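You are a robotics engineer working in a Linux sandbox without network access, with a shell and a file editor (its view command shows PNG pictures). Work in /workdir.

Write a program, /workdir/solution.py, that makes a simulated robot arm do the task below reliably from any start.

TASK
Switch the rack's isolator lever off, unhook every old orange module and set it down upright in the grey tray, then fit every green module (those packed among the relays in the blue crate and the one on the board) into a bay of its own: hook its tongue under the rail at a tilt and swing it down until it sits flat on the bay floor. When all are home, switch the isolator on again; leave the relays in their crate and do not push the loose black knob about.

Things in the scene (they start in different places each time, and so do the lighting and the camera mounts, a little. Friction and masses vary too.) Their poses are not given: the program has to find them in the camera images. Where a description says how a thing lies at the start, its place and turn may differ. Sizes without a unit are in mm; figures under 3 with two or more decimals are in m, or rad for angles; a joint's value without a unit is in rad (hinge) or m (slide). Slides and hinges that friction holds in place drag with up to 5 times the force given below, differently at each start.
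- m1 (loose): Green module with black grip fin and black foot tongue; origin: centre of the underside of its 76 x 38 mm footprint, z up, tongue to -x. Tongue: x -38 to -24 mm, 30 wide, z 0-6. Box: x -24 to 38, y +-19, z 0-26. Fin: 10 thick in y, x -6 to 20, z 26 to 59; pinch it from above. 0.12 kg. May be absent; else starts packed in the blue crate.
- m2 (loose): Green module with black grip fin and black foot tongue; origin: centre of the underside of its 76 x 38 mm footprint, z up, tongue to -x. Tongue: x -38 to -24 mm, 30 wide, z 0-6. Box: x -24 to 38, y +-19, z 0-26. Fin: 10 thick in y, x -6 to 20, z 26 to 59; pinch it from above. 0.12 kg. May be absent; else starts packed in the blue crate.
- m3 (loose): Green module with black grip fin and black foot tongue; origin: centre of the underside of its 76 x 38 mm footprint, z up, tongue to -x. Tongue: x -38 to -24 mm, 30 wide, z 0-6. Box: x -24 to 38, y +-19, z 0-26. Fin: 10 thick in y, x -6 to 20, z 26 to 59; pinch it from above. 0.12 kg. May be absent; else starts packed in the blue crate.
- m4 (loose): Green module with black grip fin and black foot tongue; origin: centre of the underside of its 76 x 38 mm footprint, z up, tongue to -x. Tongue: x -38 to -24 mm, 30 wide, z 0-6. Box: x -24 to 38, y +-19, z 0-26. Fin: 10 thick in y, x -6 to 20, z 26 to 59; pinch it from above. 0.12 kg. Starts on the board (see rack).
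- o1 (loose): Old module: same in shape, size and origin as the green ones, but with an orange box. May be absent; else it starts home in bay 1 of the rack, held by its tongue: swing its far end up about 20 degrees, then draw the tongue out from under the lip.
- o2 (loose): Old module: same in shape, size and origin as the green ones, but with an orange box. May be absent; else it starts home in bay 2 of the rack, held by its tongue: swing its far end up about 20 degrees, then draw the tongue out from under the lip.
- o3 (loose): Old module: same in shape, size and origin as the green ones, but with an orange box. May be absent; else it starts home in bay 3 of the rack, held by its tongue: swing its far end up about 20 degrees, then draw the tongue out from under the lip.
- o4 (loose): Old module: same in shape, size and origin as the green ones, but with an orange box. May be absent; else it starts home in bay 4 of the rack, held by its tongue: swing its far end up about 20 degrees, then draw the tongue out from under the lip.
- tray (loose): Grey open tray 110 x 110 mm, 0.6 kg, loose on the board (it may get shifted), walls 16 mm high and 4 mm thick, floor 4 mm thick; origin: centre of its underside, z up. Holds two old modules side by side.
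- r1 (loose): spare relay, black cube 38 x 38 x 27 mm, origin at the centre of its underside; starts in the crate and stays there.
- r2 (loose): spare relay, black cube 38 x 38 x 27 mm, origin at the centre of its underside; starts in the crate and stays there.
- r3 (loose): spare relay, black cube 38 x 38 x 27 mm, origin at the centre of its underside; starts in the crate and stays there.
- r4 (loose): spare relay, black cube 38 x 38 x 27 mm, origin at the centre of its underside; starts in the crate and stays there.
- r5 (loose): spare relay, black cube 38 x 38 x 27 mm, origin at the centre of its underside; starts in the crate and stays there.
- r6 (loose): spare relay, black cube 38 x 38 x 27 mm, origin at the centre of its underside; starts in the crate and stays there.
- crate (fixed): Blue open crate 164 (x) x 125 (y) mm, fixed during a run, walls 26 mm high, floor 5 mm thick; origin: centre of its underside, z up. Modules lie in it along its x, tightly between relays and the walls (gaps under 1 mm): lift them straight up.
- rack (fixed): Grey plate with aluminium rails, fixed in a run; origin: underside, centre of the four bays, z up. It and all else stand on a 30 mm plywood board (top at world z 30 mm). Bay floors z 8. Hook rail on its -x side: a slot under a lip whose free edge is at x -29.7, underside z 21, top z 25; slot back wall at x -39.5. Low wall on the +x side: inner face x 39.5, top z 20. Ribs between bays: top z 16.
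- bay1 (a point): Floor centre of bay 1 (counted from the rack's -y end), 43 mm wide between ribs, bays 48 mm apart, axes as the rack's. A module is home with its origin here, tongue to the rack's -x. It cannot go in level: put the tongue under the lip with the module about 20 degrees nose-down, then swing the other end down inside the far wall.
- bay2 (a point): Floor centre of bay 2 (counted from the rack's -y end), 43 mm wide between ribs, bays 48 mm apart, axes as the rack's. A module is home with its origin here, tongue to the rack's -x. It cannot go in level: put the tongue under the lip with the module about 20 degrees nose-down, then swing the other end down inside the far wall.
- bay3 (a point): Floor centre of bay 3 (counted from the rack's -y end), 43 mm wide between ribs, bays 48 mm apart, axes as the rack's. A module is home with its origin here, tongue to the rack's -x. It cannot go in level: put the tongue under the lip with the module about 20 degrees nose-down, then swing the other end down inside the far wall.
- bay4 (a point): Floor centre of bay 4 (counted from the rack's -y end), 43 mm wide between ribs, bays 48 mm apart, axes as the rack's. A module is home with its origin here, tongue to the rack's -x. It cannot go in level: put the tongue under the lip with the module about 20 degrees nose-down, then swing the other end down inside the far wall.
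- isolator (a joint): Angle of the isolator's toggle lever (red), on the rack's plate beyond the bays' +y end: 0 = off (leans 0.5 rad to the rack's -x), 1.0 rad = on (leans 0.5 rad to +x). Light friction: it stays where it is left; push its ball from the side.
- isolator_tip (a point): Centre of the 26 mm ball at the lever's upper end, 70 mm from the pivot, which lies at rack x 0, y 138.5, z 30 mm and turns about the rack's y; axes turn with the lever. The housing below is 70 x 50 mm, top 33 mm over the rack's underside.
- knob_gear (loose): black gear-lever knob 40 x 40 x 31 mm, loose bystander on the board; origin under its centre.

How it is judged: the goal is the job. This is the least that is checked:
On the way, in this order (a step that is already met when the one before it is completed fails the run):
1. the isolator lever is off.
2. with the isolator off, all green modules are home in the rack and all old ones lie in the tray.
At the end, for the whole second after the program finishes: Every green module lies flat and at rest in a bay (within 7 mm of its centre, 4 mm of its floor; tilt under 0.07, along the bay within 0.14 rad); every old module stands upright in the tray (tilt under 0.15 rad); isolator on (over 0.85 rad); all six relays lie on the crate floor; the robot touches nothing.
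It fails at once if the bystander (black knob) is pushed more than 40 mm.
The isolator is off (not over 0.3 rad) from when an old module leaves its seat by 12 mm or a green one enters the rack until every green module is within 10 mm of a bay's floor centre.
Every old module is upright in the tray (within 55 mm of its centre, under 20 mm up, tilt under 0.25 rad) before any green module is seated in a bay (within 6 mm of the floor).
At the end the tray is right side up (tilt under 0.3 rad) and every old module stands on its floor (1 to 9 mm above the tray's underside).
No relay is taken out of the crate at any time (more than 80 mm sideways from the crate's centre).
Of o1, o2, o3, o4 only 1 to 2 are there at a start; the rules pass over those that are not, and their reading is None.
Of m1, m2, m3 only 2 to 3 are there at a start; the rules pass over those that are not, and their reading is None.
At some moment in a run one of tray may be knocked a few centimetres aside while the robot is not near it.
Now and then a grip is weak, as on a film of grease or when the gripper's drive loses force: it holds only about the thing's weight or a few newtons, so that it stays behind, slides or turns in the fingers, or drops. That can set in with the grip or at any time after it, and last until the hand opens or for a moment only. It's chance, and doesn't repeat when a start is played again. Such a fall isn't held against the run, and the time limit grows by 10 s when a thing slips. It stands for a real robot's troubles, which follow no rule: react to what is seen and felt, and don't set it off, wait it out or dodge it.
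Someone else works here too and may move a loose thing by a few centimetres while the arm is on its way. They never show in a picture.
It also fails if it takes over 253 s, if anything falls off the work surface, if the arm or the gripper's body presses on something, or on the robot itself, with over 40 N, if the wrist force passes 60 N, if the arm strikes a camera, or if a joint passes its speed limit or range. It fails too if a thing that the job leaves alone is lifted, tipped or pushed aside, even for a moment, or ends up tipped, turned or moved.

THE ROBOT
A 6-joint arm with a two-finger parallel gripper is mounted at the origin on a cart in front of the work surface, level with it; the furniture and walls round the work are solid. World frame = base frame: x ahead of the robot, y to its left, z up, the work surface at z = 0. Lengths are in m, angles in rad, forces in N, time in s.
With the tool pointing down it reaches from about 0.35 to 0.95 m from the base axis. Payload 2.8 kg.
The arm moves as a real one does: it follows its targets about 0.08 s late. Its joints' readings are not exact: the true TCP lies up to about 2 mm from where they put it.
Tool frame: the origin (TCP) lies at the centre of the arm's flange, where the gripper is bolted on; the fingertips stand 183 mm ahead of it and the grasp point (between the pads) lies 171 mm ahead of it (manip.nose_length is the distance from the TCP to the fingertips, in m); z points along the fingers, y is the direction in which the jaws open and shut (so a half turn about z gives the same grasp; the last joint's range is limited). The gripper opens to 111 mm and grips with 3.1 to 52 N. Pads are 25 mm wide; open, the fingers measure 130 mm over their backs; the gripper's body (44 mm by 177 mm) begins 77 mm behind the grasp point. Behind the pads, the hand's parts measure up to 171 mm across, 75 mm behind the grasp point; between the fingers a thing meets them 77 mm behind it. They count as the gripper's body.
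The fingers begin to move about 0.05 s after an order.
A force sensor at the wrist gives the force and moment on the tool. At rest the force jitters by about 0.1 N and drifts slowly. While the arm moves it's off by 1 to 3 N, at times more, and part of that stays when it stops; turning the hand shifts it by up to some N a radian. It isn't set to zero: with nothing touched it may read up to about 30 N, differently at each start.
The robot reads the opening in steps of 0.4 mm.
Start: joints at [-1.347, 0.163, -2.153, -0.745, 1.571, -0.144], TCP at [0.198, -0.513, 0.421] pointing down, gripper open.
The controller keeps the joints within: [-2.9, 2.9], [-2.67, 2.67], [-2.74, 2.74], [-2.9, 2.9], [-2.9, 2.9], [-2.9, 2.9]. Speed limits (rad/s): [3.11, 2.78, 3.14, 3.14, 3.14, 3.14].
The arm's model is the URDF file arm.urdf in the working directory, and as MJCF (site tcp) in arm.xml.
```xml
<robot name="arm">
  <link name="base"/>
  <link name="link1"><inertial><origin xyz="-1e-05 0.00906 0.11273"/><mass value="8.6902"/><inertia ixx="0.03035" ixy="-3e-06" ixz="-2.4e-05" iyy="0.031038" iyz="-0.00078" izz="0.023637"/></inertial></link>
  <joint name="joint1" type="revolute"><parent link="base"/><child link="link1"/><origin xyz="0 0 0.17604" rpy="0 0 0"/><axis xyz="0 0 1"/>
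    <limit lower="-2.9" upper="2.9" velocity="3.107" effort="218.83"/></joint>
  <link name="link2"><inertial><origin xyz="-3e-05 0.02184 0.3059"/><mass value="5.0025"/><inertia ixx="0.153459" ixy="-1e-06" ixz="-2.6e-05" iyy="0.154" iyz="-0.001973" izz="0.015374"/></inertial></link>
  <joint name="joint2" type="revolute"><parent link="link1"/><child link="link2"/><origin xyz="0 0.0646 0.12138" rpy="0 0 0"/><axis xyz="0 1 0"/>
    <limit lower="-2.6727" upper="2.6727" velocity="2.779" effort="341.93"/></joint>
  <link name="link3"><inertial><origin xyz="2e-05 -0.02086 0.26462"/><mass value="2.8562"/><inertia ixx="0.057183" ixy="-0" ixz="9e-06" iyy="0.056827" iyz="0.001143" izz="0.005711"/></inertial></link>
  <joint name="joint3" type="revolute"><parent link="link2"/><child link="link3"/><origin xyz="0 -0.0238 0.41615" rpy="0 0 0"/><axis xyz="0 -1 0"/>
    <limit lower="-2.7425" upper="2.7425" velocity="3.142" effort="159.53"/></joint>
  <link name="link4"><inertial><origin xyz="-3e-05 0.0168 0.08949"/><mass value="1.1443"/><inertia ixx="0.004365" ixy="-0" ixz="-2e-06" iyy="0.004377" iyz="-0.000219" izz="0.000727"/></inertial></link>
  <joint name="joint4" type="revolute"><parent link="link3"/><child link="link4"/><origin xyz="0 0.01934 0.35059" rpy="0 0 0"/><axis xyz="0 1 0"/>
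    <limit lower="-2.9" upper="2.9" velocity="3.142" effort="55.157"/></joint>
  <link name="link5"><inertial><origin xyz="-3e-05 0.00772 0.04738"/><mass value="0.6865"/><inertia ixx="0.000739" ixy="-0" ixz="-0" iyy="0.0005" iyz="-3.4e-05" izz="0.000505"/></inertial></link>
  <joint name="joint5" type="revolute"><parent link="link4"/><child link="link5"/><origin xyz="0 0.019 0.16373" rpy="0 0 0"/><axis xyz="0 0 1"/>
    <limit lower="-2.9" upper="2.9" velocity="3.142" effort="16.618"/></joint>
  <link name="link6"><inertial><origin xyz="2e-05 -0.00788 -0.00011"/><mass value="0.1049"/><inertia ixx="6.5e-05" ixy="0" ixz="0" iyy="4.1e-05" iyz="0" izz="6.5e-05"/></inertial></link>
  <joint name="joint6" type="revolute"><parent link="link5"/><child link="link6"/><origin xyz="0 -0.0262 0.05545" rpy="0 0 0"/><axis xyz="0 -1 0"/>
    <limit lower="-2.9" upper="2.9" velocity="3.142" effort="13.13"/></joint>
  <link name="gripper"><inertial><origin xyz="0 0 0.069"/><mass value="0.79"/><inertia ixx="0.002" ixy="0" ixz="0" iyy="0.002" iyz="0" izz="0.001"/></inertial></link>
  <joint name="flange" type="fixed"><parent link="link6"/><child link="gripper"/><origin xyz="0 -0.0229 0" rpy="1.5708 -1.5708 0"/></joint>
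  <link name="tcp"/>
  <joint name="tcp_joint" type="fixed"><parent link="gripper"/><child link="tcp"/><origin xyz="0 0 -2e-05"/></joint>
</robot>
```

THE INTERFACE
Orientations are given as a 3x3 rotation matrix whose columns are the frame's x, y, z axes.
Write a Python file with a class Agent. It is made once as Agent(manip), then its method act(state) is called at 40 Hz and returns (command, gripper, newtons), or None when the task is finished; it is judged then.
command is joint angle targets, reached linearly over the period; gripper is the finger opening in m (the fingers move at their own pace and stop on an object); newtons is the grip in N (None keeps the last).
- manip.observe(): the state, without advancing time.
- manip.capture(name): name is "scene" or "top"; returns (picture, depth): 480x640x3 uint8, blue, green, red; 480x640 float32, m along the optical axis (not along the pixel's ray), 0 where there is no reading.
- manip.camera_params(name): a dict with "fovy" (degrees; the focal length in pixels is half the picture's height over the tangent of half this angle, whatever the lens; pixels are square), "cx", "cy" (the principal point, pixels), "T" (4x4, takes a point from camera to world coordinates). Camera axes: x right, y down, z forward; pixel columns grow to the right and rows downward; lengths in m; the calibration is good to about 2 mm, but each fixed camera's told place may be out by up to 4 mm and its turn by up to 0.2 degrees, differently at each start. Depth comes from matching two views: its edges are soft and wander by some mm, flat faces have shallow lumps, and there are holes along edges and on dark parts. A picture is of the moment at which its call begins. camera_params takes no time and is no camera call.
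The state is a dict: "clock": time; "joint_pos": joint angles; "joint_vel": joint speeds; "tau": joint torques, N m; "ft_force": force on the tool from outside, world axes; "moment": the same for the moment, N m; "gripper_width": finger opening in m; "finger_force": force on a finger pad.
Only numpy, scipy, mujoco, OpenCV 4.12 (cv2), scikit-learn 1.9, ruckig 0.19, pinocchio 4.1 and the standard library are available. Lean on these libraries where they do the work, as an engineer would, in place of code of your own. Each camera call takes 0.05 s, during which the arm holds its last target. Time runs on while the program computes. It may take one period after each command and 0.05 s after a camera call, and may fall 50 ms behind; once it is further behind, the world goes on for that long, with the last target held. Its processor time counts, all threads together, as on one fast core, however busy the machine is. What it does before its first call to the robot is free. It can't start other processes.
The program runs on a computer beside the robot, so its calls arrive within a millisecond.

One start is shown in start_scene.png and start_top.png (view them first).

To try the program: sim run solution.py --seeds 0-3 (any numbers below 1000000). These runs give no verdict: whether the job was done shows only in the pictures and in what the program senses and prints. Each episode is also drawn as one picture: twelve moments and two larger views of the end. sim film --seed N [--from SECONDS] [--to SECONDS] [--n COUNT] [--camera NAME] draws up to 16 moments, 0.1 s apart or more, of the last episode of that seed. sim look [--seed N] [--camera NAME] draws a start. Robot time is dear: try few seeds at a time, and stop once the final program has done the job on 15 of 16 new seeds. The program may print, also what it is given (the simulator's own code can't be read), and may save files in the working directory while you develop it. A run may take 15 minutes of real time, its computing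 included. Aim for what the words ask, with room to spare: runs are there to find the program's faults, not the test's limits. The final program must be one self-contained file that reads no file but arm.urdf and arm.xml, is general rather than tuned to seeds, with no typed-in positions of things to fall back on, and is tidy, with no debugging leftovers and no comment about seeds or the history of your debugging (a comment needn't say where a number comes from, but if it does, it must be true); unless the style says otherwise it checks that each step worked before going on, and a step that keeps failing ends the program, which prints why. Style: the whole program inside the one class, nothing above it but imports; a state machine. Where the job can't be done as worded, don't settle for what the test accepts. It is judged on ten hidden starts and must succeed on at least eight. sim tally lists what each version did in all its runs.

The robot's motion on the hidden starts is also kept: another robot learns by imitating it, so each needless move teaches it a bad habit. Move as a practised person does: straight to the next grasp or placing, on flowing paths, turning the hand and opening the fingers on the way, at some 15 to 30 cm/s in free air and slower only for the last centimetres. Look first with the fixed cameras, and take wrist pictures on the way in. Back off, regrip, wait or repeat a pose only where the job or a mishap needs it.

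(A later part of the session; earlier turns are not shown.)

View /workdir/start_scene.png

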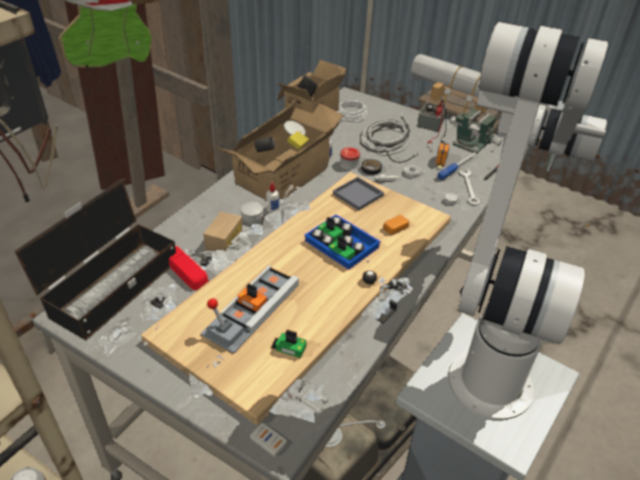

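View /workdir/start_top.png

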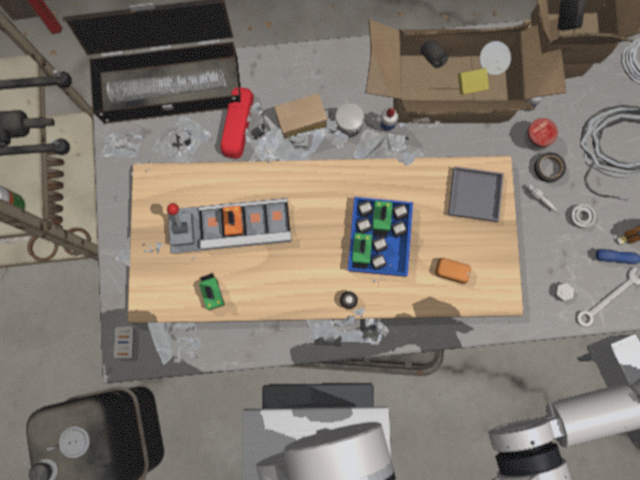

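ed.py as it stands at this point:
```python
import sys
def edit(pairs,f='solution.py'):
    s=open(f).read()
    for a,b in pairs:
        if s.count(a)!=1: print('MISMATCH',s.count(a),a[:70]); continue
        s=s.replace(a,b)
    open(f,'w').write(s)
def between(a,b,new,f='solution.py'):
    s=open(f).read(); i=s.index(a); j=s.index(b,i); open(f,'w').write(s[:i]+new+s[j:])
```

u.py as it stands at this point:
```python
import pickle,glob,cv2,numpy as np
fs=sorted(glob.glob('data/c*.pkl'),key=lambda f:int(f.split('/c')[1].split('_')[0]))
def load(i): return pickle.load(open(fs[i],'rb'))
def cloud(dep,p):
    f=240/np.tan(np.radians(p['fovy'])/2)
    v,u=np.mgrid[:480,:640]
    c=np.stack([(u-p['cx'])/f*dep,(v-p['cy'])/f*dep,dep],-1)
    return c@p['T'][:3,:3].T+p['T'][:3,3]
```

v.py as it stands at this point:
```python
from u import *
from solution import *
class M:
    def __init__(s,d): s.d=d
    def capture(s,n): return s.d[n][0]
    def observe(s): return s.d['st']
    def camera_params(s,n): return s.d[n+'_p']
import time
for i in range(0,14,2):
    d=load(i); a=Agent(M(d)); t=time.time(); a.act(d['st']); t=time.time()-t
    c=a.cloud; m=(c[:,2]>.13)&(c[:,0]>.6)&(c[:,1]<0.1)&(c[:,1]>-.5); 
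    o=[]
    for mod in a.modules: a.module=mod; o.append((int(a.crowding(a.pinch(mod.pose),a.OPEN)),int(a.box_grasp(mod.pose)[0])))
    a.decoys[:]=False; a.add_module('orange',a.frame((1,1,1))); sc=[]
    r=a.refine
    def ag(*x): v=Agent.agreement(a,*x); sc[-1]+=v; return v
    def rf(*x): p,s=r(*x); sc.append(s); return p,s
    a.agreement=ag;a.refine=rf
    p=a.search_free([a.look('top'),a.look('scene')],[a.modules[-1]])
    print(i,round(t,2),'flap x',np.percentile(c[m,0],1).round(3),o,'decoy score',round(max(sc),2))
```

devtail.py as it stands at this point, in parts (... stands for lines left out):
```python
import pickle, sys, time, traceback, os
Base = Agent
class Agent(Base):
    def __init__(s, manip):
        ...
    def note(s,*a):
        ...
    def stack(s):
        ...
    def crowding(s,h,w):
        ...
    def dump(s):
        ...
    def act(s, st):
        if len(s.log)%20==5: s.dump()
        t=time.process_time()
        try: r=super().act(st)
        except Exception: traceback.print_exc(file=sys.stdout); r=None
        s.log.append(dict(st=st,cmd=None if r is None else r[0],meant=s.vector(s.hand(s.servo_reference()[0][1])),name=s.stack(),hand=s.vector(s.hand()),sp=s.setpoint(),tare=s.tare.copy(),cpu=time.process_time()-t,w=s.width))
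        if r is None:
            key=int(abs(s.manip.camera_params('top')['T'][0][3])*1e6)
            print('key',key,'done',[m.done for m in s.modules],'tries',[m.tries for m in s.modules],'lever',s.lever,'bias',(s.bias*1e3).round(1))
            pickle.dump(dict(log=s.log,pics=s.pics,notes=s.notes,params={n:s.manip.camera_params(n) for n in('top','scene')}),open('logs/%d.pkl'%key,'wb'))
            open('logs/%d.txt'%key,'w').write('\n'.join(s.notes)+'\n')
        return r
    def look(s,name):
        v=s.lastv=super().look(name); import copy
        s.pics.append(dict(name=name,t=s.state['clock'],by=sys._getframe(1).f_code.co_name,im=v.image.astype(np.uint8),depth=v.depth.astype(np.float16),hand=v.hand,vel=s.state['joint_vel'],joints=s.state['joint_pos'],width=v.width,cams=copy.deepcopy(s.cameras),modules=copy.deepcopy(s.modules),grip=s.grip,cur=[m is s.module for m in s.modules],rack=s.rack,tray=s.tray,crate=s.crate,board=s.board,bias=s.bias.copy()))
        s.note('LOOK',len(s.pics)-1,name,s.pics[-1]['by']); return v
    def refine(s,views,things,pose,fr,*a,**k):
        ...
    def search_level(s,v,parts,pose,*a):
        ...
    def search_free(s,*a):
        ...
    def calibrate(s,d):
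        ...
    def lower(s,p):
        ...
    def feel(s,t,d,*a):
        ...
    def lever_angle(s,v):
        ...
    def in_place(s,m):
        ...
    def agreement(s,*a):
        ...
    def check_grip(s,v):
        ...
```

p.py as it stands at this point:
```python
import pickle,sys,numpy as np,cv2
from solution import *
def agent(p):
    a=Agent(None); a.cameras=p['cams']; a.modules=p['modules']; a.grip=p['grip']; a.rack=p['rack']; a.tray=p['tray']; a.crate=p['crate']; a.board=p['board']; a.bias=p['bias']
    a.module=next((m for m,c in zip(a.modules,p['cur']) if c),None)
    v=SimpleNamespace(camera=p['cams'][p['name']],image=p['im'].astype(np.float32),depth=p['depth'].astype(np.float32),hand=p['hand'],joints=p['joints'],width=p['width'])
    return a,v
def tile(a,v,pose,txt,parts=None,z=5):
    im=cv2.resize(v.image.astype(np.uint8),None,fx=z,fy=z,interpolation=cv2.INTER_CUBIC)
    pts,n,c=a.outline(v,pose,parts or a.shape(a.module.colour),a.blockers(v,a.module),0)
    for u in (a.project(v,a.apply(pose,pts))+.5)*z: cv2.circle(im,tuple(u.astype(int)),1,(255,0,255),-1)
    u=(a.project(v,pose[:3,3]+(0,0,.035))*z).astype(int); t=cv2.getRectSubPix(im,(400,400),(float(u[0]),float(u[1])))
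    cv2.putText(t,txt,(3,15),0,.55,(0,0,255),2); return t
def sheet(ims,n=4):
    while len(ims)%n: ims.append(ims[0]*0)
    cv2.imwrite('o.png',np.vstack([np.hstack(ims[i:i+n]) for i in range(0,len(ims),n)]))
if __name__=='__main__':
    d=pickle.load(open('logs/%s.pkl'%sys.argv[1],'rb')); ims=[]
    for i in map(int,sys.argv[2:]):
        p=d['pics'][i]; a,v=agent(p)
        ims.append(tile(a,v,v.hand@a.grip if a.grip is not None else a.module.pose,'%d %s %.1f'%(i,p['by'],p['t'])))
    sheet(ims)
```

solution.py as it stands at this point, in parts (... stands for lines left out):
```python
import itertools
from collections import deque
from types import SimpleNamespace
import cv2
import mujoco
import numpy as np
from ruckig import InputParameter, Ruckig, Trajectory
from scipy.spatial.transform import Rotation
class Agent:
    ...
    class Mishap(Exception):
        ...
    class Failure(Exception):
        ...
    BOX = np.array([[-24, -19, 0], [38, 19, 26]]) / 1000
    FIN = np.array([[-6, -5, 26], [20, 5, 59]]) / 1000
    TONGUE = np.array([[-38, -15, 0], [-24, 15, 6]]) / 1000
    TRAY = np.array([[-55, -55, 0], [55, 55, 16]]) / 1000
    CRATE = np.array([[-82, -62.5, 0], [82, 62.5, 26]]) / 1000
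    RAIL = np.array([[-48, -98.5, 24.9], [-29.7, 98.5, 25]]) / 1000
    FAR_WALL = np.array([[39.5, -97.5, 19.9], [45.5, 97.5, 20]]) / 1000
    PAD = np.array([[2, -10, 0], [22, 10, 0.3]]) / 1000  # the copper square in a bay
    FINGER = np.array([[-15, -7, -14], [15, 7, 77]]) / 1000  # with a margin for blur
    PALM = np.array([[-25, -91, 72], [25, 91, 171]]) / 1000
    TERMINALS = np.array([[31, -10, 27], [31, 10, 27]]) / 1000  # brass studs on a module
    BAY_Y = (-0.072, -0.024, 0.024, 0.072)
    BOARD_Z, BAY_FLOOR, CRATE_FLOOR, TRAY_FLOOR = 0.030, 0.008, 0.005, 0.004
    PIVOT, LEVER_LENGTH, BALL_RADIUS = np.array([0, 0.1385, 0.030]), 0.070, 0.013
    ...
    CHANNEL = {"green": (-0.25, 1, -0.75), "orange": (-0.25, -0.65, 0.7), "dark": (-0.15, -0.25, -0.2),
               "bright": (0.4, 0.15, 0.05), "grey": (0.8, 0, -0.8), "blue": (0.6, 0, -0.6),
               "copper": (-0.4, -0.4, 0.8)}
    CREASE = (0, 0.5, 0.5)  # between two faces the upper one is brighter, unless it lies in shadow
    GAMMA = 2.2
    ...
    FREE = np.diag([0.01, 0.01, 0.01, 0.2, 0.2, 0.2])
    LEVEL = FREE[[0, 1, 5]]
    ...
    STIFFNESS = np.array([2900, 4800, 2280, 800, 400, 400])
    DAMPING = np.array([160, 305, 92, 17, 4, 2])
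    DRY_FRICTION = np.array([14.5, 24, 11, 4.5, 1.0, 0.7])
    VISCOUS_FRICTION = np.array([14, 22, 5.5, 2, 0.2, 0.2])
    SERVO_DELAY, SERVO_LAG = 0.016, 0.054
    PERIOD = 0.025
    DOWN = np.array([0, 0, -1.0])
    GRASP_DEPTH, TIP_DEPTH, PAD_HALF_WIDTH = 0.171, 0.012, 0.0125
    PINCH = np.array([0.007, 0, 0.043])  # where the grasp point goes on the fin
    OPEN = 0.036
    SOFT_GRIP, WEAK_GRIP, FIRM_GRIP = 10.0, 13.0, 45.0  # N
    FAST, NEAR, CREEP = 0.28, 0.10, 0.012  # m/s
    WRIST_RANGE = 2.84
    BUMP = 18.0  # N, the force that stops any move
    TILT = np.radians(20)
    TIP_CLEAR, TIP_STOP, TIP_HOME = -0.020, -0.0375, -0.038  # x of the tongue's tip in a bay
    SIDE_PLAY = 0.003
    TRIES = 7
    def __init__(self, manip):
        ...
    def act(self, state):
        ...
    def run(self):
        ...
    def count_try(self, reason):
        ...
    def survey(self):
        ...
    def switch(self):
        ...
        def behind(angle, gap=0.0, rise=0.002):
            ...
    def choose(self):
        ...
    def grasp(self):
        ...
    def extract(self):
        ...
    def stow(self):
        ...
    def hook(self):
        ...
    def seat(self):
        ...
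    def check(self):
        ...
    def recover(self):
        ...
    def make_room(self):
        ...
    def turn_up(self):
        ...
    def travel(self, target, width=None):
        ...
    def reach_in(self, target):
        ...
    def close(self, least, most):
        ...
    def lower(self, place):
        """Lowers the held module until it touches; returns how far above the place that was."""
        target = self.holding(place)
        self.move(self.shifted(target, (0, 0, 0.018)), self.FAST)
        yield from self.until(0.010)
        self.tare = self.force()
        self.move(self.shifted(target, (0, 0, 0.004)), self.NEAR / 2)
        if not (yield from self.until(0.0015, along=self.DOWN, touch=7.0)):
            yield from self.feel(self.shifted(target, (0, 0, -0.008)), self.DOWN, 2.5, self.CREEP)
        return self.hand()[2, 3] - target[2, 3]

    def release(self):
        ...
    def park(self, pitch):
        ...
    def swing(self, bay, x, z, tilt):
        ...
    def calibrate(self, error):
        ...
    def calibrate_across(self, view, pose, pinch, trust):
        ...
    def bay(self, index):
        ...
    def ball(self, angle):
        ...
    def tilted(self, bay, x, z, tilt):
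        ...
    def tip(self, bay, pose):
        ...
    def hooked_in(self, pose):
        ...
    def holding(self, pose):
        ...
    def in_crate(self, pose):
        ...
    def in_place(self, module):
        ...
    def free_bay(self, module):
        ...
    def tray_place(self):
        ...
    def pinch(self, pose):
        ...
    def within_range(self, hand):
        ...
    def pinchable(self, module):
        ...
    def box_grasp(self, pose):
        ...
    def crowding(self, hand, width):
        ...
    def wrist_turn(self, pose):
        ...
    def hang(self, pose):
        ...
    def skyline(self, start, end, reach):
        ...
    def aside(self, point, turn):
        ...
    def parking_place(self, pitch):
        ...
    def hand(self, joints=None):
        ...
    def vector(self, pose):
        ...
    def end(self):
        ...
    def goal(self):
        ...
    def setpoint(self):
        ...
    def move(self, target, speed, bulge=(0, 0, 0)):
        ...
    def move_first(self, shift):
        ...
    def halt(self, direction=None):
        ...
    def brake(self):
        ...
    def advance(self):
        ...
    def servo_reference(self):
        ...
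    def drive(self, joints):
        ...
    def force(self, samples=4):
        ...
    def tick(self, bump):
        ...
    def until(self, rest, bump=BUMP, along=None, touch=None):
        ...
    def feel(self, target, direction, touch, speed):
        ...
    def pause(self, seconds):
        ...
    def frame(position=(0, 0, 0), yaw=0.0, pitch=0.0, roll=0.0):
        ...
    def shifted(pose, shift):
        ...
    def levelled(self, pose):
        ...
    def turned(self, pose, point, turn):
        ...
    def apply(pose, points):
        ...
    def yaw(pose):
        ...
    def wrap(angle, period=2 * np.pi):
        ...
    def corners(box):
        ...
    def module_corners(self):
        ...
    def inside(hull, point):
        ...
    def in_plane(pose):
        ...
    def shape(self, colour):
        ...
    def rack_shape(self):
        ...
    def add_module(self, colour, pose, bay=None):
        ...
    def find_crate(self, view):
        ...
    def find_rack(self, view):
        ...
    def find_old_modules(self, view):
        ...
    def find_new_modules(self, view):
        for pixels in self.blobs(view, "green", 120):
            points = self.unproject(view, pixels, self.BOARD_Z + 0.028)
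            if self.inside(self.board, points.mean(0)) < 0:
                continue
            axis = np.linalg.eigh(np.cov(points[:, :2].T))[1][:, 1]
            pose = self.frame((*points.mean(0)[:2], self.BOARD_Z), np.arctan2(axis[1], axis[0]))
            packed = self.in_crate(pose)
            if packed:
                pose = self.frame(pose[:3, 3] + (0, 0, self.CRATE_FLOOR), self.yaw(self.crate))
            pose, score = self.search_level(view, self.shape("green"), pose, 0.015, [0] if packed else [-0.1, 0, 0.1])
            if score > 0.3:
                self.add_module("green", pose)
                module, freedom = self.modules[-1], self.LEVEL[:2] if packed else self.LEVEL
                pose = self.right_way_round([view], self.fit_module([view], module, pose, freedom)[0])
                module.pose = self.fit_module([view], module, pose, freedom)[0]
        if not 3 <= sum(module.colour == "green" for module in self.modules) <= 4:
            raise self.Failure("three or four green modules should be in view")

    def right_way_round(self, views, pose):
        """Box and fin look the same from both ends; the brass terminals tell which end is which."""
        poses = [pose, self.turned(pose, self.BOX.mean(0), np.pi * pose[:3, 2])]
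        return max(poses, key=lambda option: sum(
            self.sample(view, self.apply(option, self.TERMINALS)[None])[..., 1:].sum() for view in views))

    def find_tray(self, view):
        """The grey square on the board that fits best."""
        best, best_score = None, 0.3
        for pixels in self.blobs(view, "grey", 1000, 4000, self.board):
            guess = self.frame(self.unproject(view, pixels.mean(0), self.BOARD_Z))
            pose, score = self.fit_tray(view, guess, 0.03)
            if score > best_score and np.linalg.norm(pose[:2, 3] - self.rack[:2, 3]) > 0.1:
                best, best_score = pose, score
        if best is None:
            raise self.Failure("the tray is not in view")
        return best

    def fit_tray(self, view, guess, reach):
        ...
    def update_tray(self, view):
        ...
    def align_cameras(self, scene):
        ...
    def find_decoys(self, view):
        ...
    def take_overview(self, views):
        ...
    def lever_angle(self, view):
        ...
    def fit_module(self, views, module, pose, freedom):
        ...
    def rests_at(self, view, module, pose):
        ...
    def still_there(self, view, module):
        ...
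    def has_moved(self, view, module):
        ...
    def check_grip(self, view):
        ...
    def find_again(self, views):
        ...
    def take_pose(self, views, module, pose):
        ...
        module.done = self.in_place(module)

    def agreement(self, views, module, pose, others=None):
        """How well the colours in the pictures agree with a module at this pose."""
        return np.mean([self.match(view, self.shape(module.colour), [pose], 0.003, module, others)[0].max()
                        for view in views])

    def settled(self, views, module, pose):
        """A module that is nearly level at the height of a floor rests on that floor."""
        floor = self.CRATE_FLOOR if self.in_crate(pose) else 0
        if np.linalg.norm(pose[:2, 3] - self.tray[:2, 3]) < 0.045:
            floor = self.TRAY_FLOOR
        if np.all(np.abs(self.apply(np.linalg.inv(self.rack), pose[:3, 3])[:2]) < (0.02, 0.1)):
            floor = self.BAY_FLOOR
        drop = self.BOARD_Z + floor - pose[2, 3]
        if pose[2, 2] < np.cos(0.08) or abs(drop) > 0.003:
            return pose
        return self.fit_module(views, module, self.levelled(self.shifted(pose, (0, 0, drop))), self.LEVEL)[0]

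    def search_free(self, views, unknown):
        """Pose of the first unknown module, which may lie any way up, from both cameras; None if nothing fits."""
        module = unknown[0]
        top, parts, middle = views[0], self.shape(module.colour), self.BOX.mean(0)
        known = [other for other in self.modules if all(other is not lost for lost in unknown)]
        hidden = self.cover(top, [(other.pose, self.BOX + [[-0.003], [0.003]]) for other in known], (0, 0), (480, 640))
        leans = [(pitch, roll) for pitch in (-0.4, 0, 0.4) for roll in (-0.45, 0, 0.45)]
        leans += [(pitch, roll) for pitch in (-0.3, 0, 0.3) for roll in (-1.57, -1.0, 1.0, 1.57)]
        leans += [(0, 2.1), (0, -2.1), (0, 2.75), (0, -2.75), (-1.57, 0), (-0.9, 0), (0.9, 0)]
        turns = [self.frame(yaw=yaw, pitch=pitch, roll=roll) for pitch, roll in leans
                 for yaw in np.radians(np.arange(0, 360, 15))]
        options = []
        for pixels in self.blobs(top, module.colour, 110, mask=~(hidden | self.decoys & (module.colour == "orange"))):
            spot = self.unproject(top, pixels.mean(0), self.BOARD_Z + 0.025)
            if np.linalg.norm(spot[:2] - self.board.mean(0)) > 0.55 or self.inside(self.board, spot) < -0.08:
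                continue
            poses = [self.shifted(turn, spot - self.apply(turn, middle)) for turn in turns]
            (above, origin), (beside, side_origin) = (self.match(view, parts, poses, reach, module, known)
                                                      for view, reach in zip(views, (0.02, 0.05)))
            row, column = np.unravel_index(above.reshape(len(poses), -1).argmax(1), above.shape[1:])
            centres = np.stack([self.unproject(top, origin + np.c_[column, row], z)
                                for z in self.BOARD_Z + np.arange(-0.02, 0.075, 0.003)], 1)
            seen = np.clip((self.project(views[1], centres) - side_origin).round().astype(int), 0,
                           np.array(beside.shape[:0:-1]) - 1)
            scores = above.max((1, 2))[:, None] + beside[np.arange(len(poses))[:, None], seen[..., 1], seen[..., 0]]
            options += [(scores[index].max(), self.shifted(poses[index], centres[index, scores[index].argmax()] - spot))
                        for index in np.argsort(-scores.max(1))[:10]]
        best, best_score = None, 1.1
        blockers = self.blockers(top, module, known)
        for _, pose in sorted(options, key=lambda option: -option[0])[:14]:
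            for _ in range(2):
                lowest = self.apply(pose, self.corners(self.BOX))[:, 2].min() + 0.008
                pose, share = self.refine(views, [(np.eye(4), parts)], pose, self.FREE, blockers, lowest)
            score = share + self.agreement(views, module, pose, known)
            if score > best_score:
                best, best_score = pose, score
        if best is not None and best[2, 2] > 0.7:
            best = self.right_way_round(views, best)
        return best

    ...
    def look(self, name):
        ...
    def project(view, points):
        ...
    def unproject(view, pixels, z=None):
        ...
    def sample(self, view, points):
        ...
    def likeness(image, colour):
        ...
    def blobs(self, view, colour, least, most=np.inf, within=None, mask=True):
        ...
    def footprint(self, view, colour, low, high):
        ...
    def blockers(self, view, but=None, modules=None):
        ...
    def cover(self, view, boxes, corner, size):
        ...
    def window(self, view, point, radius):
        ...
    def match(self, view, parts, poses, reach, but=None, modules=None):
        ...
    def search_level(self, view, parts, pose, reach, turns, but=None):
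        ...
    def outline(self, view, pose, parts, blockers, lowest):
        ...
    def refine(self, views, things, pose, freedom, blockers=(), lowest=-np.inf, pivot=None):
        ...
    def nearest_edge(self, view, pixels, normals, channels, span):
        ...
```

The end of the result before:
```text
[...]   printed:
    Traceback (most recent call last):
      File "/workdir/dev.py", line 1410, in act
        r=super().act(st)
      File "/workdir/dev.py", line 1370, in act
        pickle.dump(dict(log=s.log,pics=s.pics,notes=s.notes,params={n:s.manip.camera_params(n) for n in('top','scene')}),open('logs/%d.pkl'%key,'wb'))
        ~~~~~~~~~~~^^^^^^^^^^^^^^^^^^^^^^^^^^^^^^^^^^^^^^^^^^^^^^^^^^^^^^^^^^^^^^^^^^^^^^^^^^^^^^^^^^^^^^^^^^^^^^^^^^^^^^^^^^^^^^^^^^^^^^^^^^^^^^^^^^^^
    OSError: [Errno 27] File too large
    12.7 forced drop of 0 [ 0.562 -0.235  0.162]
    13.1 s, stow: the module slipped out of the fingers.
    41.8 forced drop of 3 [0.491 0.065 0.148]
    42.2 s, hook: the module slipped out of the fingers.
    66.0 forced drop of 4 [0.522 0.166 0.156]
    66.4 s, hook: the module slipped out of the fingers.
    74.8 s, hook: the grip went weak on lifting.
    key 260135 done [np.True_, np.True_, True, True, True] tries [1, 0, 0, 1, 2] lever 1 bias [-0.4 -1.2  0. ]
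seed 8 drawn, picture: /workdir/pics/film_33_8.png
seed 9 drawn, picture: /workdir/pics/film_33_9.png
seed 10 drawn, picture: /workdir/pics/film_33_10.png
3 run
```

```bash
cd /workdir; grep -vE 'agree|refine find_again' logs/244010.txt | awk '$1>38 && $1<73'; sim film --seed 9 --from 48 --to 63 --n 16 | tail -1;  sim film --seed 8 --from 20 --to 35 --n 16; grep -E 'FREE|crowd|LOWER' logs/246590.txt
```

View /workdir/pics/film_33_9.png

View /workdir/pics/film_33_8.png

```text
39.64 LOOK 14 scene recover
39.64   refine rests_at d [-11.5  -0.    7.5] [0.    0.187 0.   ] share 0.404
39.64   refine rests_at d [ 0.2 -3.7  0. ] [ 0.  0. -0.] share 0.151
41.37 LOOK 15 top recover
41.37 LOOK 16 scene recover
41.37   search grey [ 0. -0.  0.] 0.782
41.37   refine fit_tray d [-1.   1.5  0. ] [ 0.     0.    -0.001] share 0.94
41.37   FREE [ 5.830e-01 -1.920e-01  2.900e-02 -3.331e+00  5.000e-03  1.000e-03]
41.37   refine settled d [ 0.5 -0.2  0. ] [ 0.  0. -0.] share 1.0
41.37    crowd pinchable 7
44.62 LOOK 17 scene grasp
44.62   refine has_moved d [ 0.2 -0.3  0. ] [ 0.     0.    -0.021] share 1.0
48.83 LOOK 18 scene stow
48.83   refine check_grip d [-3.7 -0.   0.1] [-0.     0.028  0.   ] share 0.705
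48.83   refine check_grip d [-3.1 -0.   0. ] [-0. -0.  0.] share 0.701
48.83 GRIP2 [-10.147   0.    -43.307] 0.0
48.90   search grey [-19.5 -13.5   0. ] 0.437
48.90   refine fit_tray d [-0.9 -9.5  0. ] [ 0.     0.    -0.132] share 0.844
48.90   search orange [-12.2 -14.6  -0. ] 0.501
48.90   refine update_tray d [1.6 6.  0. ] [0.    0.    0.036] share 0.957
49.17 LOOK 19 scene stow
49.17   refine check_grip d [ 0.2 -0.  -0.5] [ 0.    -0.005 -0.   ] share 0.678
49.17   refine check_grip d [-0.3  0.   0. ] [ 0. -0. -0.] share 0.713
49.17 GRIP2 [-10.409   0.    -43.307] 0.0
49.25   search grey [2.4 1.7 0. ] 0.562
49.25   refine fit_tray d [-2.1 -3.9  0. ] [ 0.     0.    -0.012] share 1.0
50.05 LOWER 11.793
50.50 LOOK 20 scene stow
50.50   refine check_grip d [-1.2 -0.  -0.5] [-0.     0.016 -0.   ] share 0.741
50.50   refine check_grip d [-1.1  0.   0. ] [-0. -0.  0.] share 0.726
50.50 GRIP2 [-11.503   0.    -43.307] 0.0
50.58   search grey [2.4 1.7 0. ] 0.559
50.58   refine fit_tray d [-1.7 -2.5  0. ] [0.    0.    0.001] share 0.976
51.38 LOWER 11.844
51.83 LOOK 21 scene stow
51.83   refine check_grip d [-0.4 -0.  -0.6] [-0.     0.015  0.   ] share 0.733
51.83   refine check_grip d [-0.4  0.   0. ] [0. 0. 0.] share 0.744
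51.83 GRIP2 [-11.905   0.    -43.307] 0.0
51.90   search grey [ 2.4  1.7 -0. ] 0.562
51.90   refine fit_tray d [-2.  -2.2  0. ] [ 0.  0. -0.] share 1.0
55.30 LOOK 22 top recover
55.30 LOOK 23 scene recover
55.30   search grey [0. 0. 0.] 0.637
55.30   refine fit_tray d [-1.   1.1  0. ] [0.    0.    0.003] share 0.862
55.30    crowd pinchable 7
56.95 LOOK 24 scene grasp
59.85 LOOK 25 scene stow
59.85   refine check_grip d [ 0.   0.  -0.3] [-0.     0.005 -0.   ] share 0.772
59.85   refine check_grip d [ 0.  0. -0.] [-0.  0. -0.] share 0.759
59.85 GRIP2 [ -7.202  -0.    -43.339] -0.0
59.92   search grey [2.4 1.7 0. ] 0.603
59.92   refine fit_tray d [-1.  -3.2  0. ] [ 0.     0.    -0.005] share 0.989
61.02 FEEL True [ 0.  0. -1.] 
61.02 LOWER 4.187
61.45 LOOK 26 scene check
61.45   refine rests_at d [ 4.5 -0.   4.5] [-0.    -0.129 -0.   ] share 0.976
61.45   refine rests_at d [ 2.8 -5.3  0. ] [0. 0. 0.] share 0.857
61.52   search grey [ 2.4  1.7 -0. ] 0.457
61.52   refine fit_tray d [-1.7 -2.4  0. ] [ 0.     0.    -0.002] share 0.902
62.48 LOOK 27 scene recover
62.48   refine rests_at d [ 7.1 -0.  -0.5] [-0.    -0.128  0.   ] share 0.984
62.48   refine rests_at d [ 2.4 -0.4  0. ] [0. 0. 0.] share 0.81
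64.20 LOOK 28 top recover
64.20 LOOK 29 scene recover
64.20   search grey [0. 0. 0.] 0.629
64.20   refine fit_tray d [-1.2  1.2  0. ] [0.    0.    0.008] share 0.888
64.20    crowd pinchable 2
65.88 LOOK 30 scene grasp
68.72 LOOK 31 scene stow
68.72   refine check_grip d [ 0.5  0.  -0.4] [ 0.    -0.005 -0.   ] share 0.759
68.72   refine check_grip d [0.2 0.  0. ] [0. 0. 0.] share 0.747
68.72 GRIP2 [ -6.987  -0.    -43.366] -0.0
68.80   search grey [2.4 1.7 0. ] 0.595
68.80   refine fit_tray d [-1.  -3.2 -0. ] [ 0.     0.    -0.006] share 0.989
69.67 LOWER 10.224
70.15 LOOK 32 scene stow
70.15   refine check_grip d [-0.5  0.  -0.6] [ 0.    -0.013 -0.   ] share 0.681
70.15   refine check_grip d [-1.3  0.   0. ] [ 0.  0. -0.] share 0.681
70.15 GRIP2 [ -8.322  -0.    -43.366] -0.0
70.22   search grey [2.4 1.7 0. ] 0.565
70.22   refine fit_tray d [-1.9 -2.3  0. ] [0.    0.    0.005] share 1.0
71.28 FEEL True [ 0.  0. -1.] 
71.28 LOWER 4.599
71.70 LOOK 33 scene check
71.70   refine rests_at d [5.8 0.  4.4] [-0.    -0.133 -0.   ] share 0.977
71.70   refine rests_at d [ 3.7 -5.2  0. ] [ 0.  0. -0.] share 0.857
71.78   search grey [2.4 1.7 0. ] 0.458
71.78   refine fit_tray d [-1.7 -2.4  0. ] [ 0.     0.    -0.006] share 0.89
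72.72 LOOK 34 scene recover
72.72   refine rests_at d [ 6.6 -0.  -0.4] [ 0.    -0.124  0.   ] share 0.983
72.72   refine rests_at d [ 2.3 -0.6  0. ] [ 0.  0. -0.] share 0.803
picture: /workdir/pics/part_4_9.png
picture: /workdir/pics/part_5_8.png
15.43   FREE [ 0.63  -0.307  0.04  -3.237  0.009  0.456]
15.43   FREE [ 0.535  0.007  0.029 -2.935 -0.009 -0.034]
15.43    crowd pinchable 3
25.79 LOWER 11.574
29.52   FREE [ 6.180e-01 -3.620e-01  4.200e-02 -3.441e+00  1.720e-01  1.000e-03]
29.52    crowd pinchable 3
38.28 LOWER 1.479
43.91   FREE [ 0.543 -0.099  0.05   0.055  0.032 -1.557]
43.91    crowd box_grasp 1
43.91    crowd box_grasp 1
52.00 LOWER -1.043
54.73   FREE [ 0.454 -0.041  0.029  1.979 -0.021  0.01 ]
54.73    crowd pinchable 0
63.16 LOWER -0.808
72.08   FREE [ 0.594 -0.117  0.05  -0.067  0.019 -1.601]
72.08    crowd box_grasp 0
72.08    crowd box_grasp 0
80.22 LOWER -1.216
83.20   FREE [ 0.631  0.066  0.03   1.664 -0.017  0.051]
83.20    crowd pinchable 0
91.38 LOWER -0.651
93.83    crowd pinchable 3
107.08 LOWER -1.836
116.93 LOWER -0.097
```

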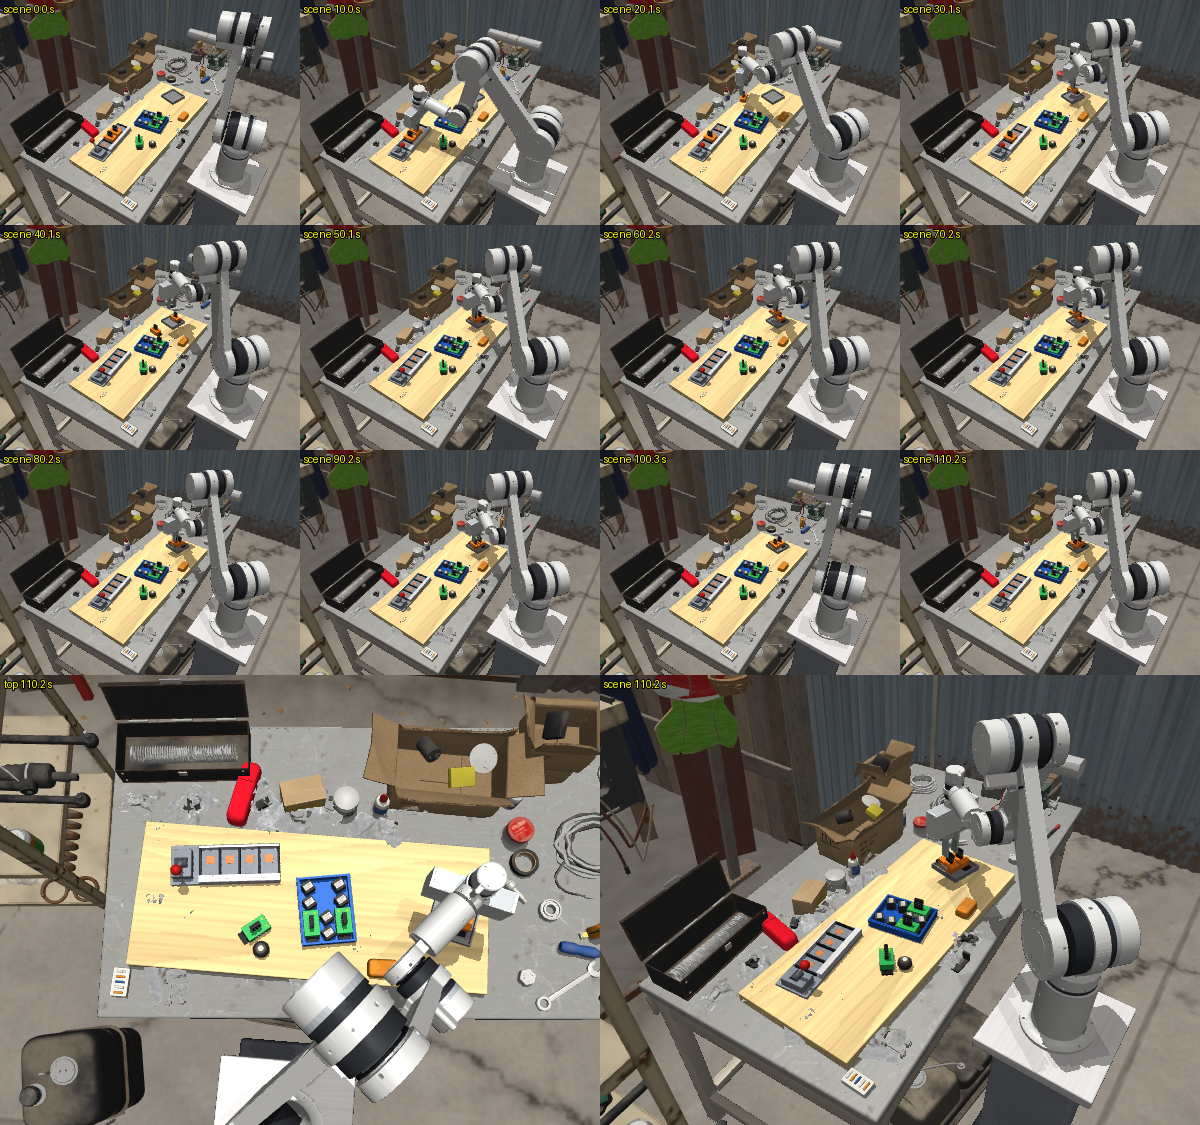

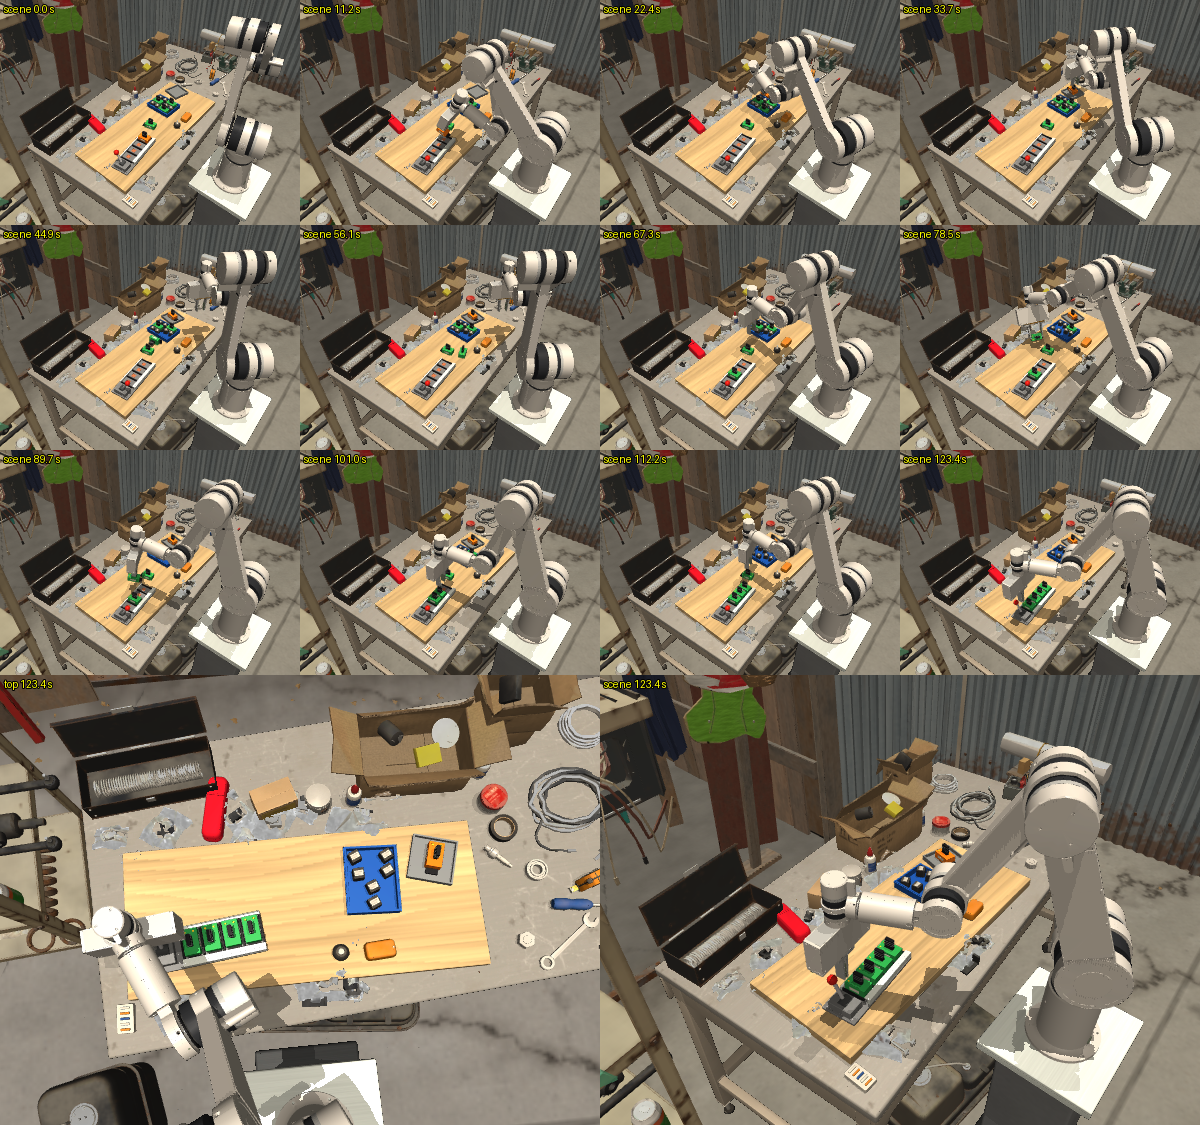

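```bash
cd /workdir; sim film --seed 9 --from 55.3 --to 64.3 --n 2 --camera top; grep -vE 'agree|refine find_again' logs/246590.txt | awk '$1>15 && $1<39'; python - <<'E'
import cv2,glob,os
f=max(glob.glob('pics/part*'),key=os.path.getmtime); im=cv2.imread(f); print(f,im.shape)
E
```

View /workdir/pics/part_6_9.png

```text
picture: /workdir/pics/part_6_9.png
15.43 LOOK 6 top recover
15.43 LOOK 7 scene recover
15.43   search grey [ 2.3 -0.4  0. ] 0.892
15.43   refine fit_tray d [-2.1 -0.1  0. ] [ 0.     0.    -0.005] share 0.94
15.43   FREE [ 0.63  -0.307  0.04  -3.237  0.009  0.456]
15.43   FREE [ 0.535  0.007  0.029 -2.935 -0.009 -0.034]
15.43   refine settled d [0.2 0.6 0. ] [0.    0.    0.015] share 0.985
15.43    crowd pinchable 3
20.34 LOOK 8 scene grasp
25.02 LOOK 9 scene stow
25.02   refine check_grip d [-3.5  0.   1.8] [ 0.    -0.003 -0.   ] share 0.534
25.02   refine check_grip d [ 7.4 -0.  -4.5] [ 0.    -0.105 -0.   ] share 0.325
25.02   refine check_grip d [-2.3 -0.   0. ] [-0. -0.  0.] share 0.543
25.02 GRIP2 [ -9.131  -0.    -43.338] 0.0
25.09   search grey [-0.5  6.2  0. ] 0.604
25.09   refine fit_tray d [ 2.4 -7.4  0. ] [ 0.     0.    -0.149] share 0.948
25.79 LOWER 11.574
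26.12 LOOK 10 scene stow
26.12   refine check_grip d [-0.5 -0.   0.8] [ 0.    -0.092  0.   ] share 0.69
26.12 GRIP2 [ -9.65   -0.    -42.513] 0.092
26.19   search grey [-0.6  6.2 -0. ] 0.554
26.19   refine fit_tray d [ 1.  -6.2  0. ] [ 0.     0.    -0.165] share 0.945
29.52 LOOK 11 top recover
29.52 LOOK 12 scene recover
29.52   search grey [14.4 25.3  0. ] 0.592
29.52   refine fit_tray d [-0.7  0.6  0. ] [ 0.     0.    -0.007] share 1.0
29.52   FREE [ 6.180e-01 -3.620e-01  4.200e-02 -3.441e+00  1.720e-01  1.000e-03]
29.52    crowd pinchable 3
32.71 LOOK 13 scene grasp
37.08 LOOK 14 scene stow
37.08   refine check_grip d [-4.8 -0.   2.8] [-0.     0.008  0.   ] share 0.776
37.08   refine check_grip d [-1.4  0.  -0. ] [-0. -0.  0.] share 0.778
37.08 GRIP2 [ -8.235   0.    -43.348] 0.0
37.16   search grey [-1.8 -8.   0. ] 0.598
37.16   refine fit_tray d [0.6 6.7 0. ] [0.    0.    0.004] share 0.886
38.28 FEEL True [ 0.  0. -1.] 
38.28 LOWER 1.479
38.71 LOOK 15 scene check
38.71   refine rests_at d [-1.3 -0.   2.2] [-0.    -0.056 -0.   ] share 0.891
38.71   refine rests_at d [-1.8 -2.   0. ] [0. 0. 0.] share 0.867
38.78   search grey [ 0.6 -6.1 -0. ] 0.472
38.78   refine fit_tray d [-2.4  5.1  0. ] [ 0.     0.    -0.005] share 0.952
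pics/part_6_9.png (450, 1200, 3)
```

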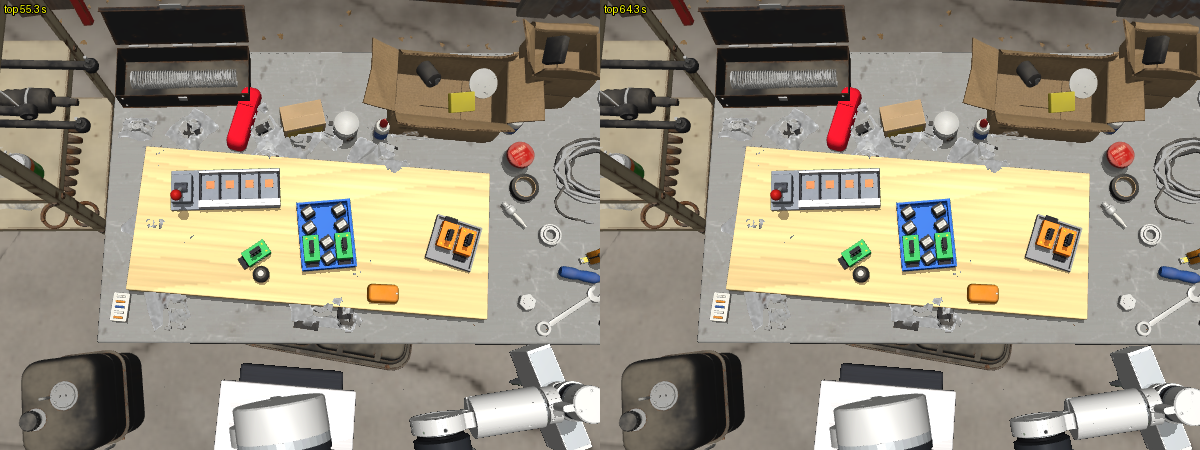

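```bash
cd /workdir; python - <<'E'
from ed import *
between("    def right_way_round","    def find_tray",'''    def right_way_round(self, top, pose):
        """Box and fin look the same from both ends; the brass terminals and the tongue tell which is which."""

        def evidence(option):
            b, g, r = self.sample(top, self.apply(option, self.TERMINALS)[None])[0].T
            tongue = self.sample(top, self.apply(option, [(-0.034, y, 0.006) for y in (-0.008, 0, 0.008)])[None])
            return np.max((np.minimum(r, g) - b) / (np.maximum(r, g) + 20)) + 0.15 * self.likeness(tongue, "dark").mean()

        return max(pose, self.turned(pose, self.BOX.mean(0), np.pi * pose[:3, 2]), key=evidence)

''')
edit([("self.right_way_round([view], ","self.right_way_round(view, "),("self.right_way_round(views, best)","self.right_way_round(top, best)"),
('''            if score > best_score:
                best, best_score = pose, score
        if best is not None''','''            if score > best_score and self.has_fin(views, pose):
                best, best_score = pose, score
        if best is not None'''),
('''    def settled(''','''    def has_fin(self, views, pose):
        """Whether something dark stands where this pose puts the fin; other orange things have none."""
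        fin = self.apply(pose, [(x, 0, z) for x in (0, 0.007, 0.014) for z in (0.046, 0.054)])
        sunk = self.inside(self.board, fin[0]) > 0 and fin[:, 2].min() < self.BOARD_Z - 0.003
        return not sunk and max(self.likeness(self.sample(view, fin[None]), "dark").mean() for view in views) > 0.7

    def settled('''),
("self.move(self.shifted(target, (0, 0, 0.018)), self.FAST)","self.move(self.shifted(target, (0, 0, 0.02)), self.FAST)"),
])
edit([("im=v.image.astype(np.uint8),depth=v.depth.astype(np.float16)","im=v.image.astype(np.uint8),depth=v.depth"),
("            pickle.dump(dict(log=s.log,pics=s.pics,","""            os.makedirs('logs/%d'%key,exist_ok=True)
            for i,p in enumerate(s.pics):
                np.savez('logs/%d/%d.npz'%(key,i),im=p.pop('im'),depth=p.pop('depth').astype(np.float16)); p['file']='logs/%d/%d.npz'%(key,i)
            pickle.dump(dict(log=s.log,pics=s.pics,""")],'devtail.py')
edit([("def agent(p):\n","def agent(p):\n    if 'file' in p: p.update(np.load(p['file']))\n")],'p.py')
E
rm logs/{246590,244010,260135}.pkl
cat > v.py <<'E'
from u import *
from solution import *
import p as PP, glob
class M:
    def __init__(s,d): s.d=d
    def capture(s,n): return s.d[n][0]
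    def observe(s): return s.d['st']
    def camera_params(s,n): return s.d[n+'_p']
def ev(self,top,option):
    b, g, r = self.sample(top, self.apply(option, self.TERMINALS)[None])[0].T
    tongue = self.sample(top, self.apply(option, [(-0.034, y, 0.006) for y in (-0.008, 0, 0.008)])[None])
    return np.array([np.max((np.minimum(r, g) - b) / (np.maximum(r, g) + 20)), 0.15 * self.likeness(tongue, "dark").mean()])
def show(a,top): print([(m.colour[0],*(ev(a,top,m.pose)-ev(a,top,a.turned(m.pose,a.BOX.mean(0),np.pi*m.pose[:3,2]))).round(2).tolist()) for m in a.modules])
for i in range(14):
    d=load(i); a=Agent(M(d)); a.act(d['st']); top=a.look('top'); show(a,top)
    if i%3==0:
        print('  fins',[a.has_fin([top,a.look('scene')],m.pose) for m in a.modules])
        a.decoys[:]=False; a.add_module('orange',a.frame((1,1,1))); print('  decoy',a.search_free([top,a.look('scene')],[a.modules[-1]]) is not None)
for f in glob.glob('logs/*.pkl'):
    for p in pickle.load(open(f,'rb'))['pics']:
        if p['name']=='top' and p['by']=='check': a,v=PP.agent(p); a.modules=[m for m in a.modules if m.colour=='orange']; show(a,v)
E
python v.py
```

```text
[('o', 0.12999999523162842, 0.0), ('g', 0.46000000834465027, 0.0), ('g', 0.46000000834465027, 0.15000000596046448), ('g', 0.47999998927116394, 0.15000000596046448)]
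  fins [np.True_, np.True_, np.True_, np.True_]
  decoy False
[('o', 0.10999999940395355, 0.0), ('g', 0.4399999976158142, 0.15000000596046448), ('g', 0.5199999809265137, 0.0), ('g', 0.5199999809265137, 0.0), ('g', 0.5, 0.15000000596046448)]
[('o', 0.10999999940395355, 0.0), ('g', 0.49000000953674316, 0.0), ('g', 0.4300000071525574, 0.15000000596046448), ('g', 0.5099999904632568, 0.15000000596046448)]
[('o', 0.09000000357627869, 0.0), ('g', 0.4300000071525574, -0.07999999821186066), ('g', 0.41999998688697815, 0.15000000596046448), ('g', 0.4699999988079071, -0.07000000029802322), ('g', 0.4699999988079071, 0.15000000596046448)]
  fins [np.True_, np.True_, np.True_, np.True_, np.True_]
  decoy False
[('o', 0.10999999940395355, 0.0), ('o', 0.11999999731779099, 0.0), ('g', 0.3700000047683716, 0.15000000596046448), ('g', 0.38999998569488525, 0.0), ('g', 0.38999998569488525, 0.0)]
[('o', 0.09000000357627869, 0.0), ('g', 0.3100000023841858, 0.15000000596046448), ('g', 0.30000001192092896, -0.03999999910593033), ('g', 0.33000001311302185, -0.03999999910593033), ('g', 0.3499999940395355, 0.15000000596046448)]
[('o', 0.05999999865889549, 0.0), ('o', 0.05999999865889549, 0.0), ('g', 0.30000001192092896, -0.029999999329447746), ('g', 0.30000001192092896, -0.05000000074505806), ('g', 0.30000001192092896, 0.15000000596046448), ('g', 0.27000001072883606, 0.15000000596046448)]
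  fins [np.True_, np.True_, np.True_, np.True_, np.True_, np.True_]
  decoy False
[('o', 0.10999999940395355, 0.0), ('o', 0.10000000149011612, 0.0), ('g', 0.4000000059604645, 0.15000000596046448), ('g', 0.4300000071525574, 0.0), ('g', 0.41999998688697815, 0.0)]
[('o', 0.07999999821186066, 0.0), ('g', 0.3700000047683716, -0.07000000029802322), ('g', 0.25999999046325684, 0.15000000596046448), ('g', 0.3799999952316284, 0.15000000596046448), ('g', 0.3700000047683716, -0.07999999821186066)]
[('o', 0.07999999821186066, 0.0), ('o', 0.07000000029802322, 0.0), ('g', 0.3400000035762787, 0.15000000596046448), ('g', 0.3700000047683716, -0.009999999776482582), ('g', 0.3199999928474426, -0.0)]
  fins [np.True_, np.True_, np.True_, np.True_, np.True_]
  decoy False
[('o', 0.11999999731779099, 0.0), ('o', 0.14000000059604645, 0.0), ('g', 0.46000000834465027, 0.15000000596046448), ('g', 0.4300000071525574, 0.009999999776482582), ('g', 0.41999998688697815, 0.15000000596046448)]
[('o', 0.12999999523162842, 0.0), ('g', 0.4699999988079071, 0.15000000596046448), ('g', 0.5400000214576721, 0.0), ('g', 0.49000000953674316, 0.0)]
[('o', 0.09000000357627869, 0.0), ('o', 0.11999999731779099, 0.0), ('g', 0.4000000059604645, 0.15000000596046448), ('g', 0.33000001311302185, -0.07999999821186066), ('g', 0.36000001430511475, -0.10000000149011612), ('g', 0.3799999952316284, 0.15000000596046448)]
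  fins [np.True_, np.True_, np.True_, np.True_, np.True_, np.True_]
  decoy False
[('o', 0.09000000357627869, 0.0), ('g', 0.41999998688697815, -0.05000000074505806), ('g', 0.44999998807907104, 0.15000000596046448), ('g', 0.44999998807907104, -0.029999999329447746)]
[('o', -0.11999999731779099, 0.0)]
[('o', 0.1899999976158142, -0.05000000074505806)]
[('o', 0.27000001072883606, 0.07999999821186066)]
[('o', 0.05000000074505806, 0.0)]
[('o', 0.09000000357627869, 0.009999999776482582), ('o', 0.11999999731779099, 0.03999999910593033)]
[('o', -0.0, 0.0)]
```

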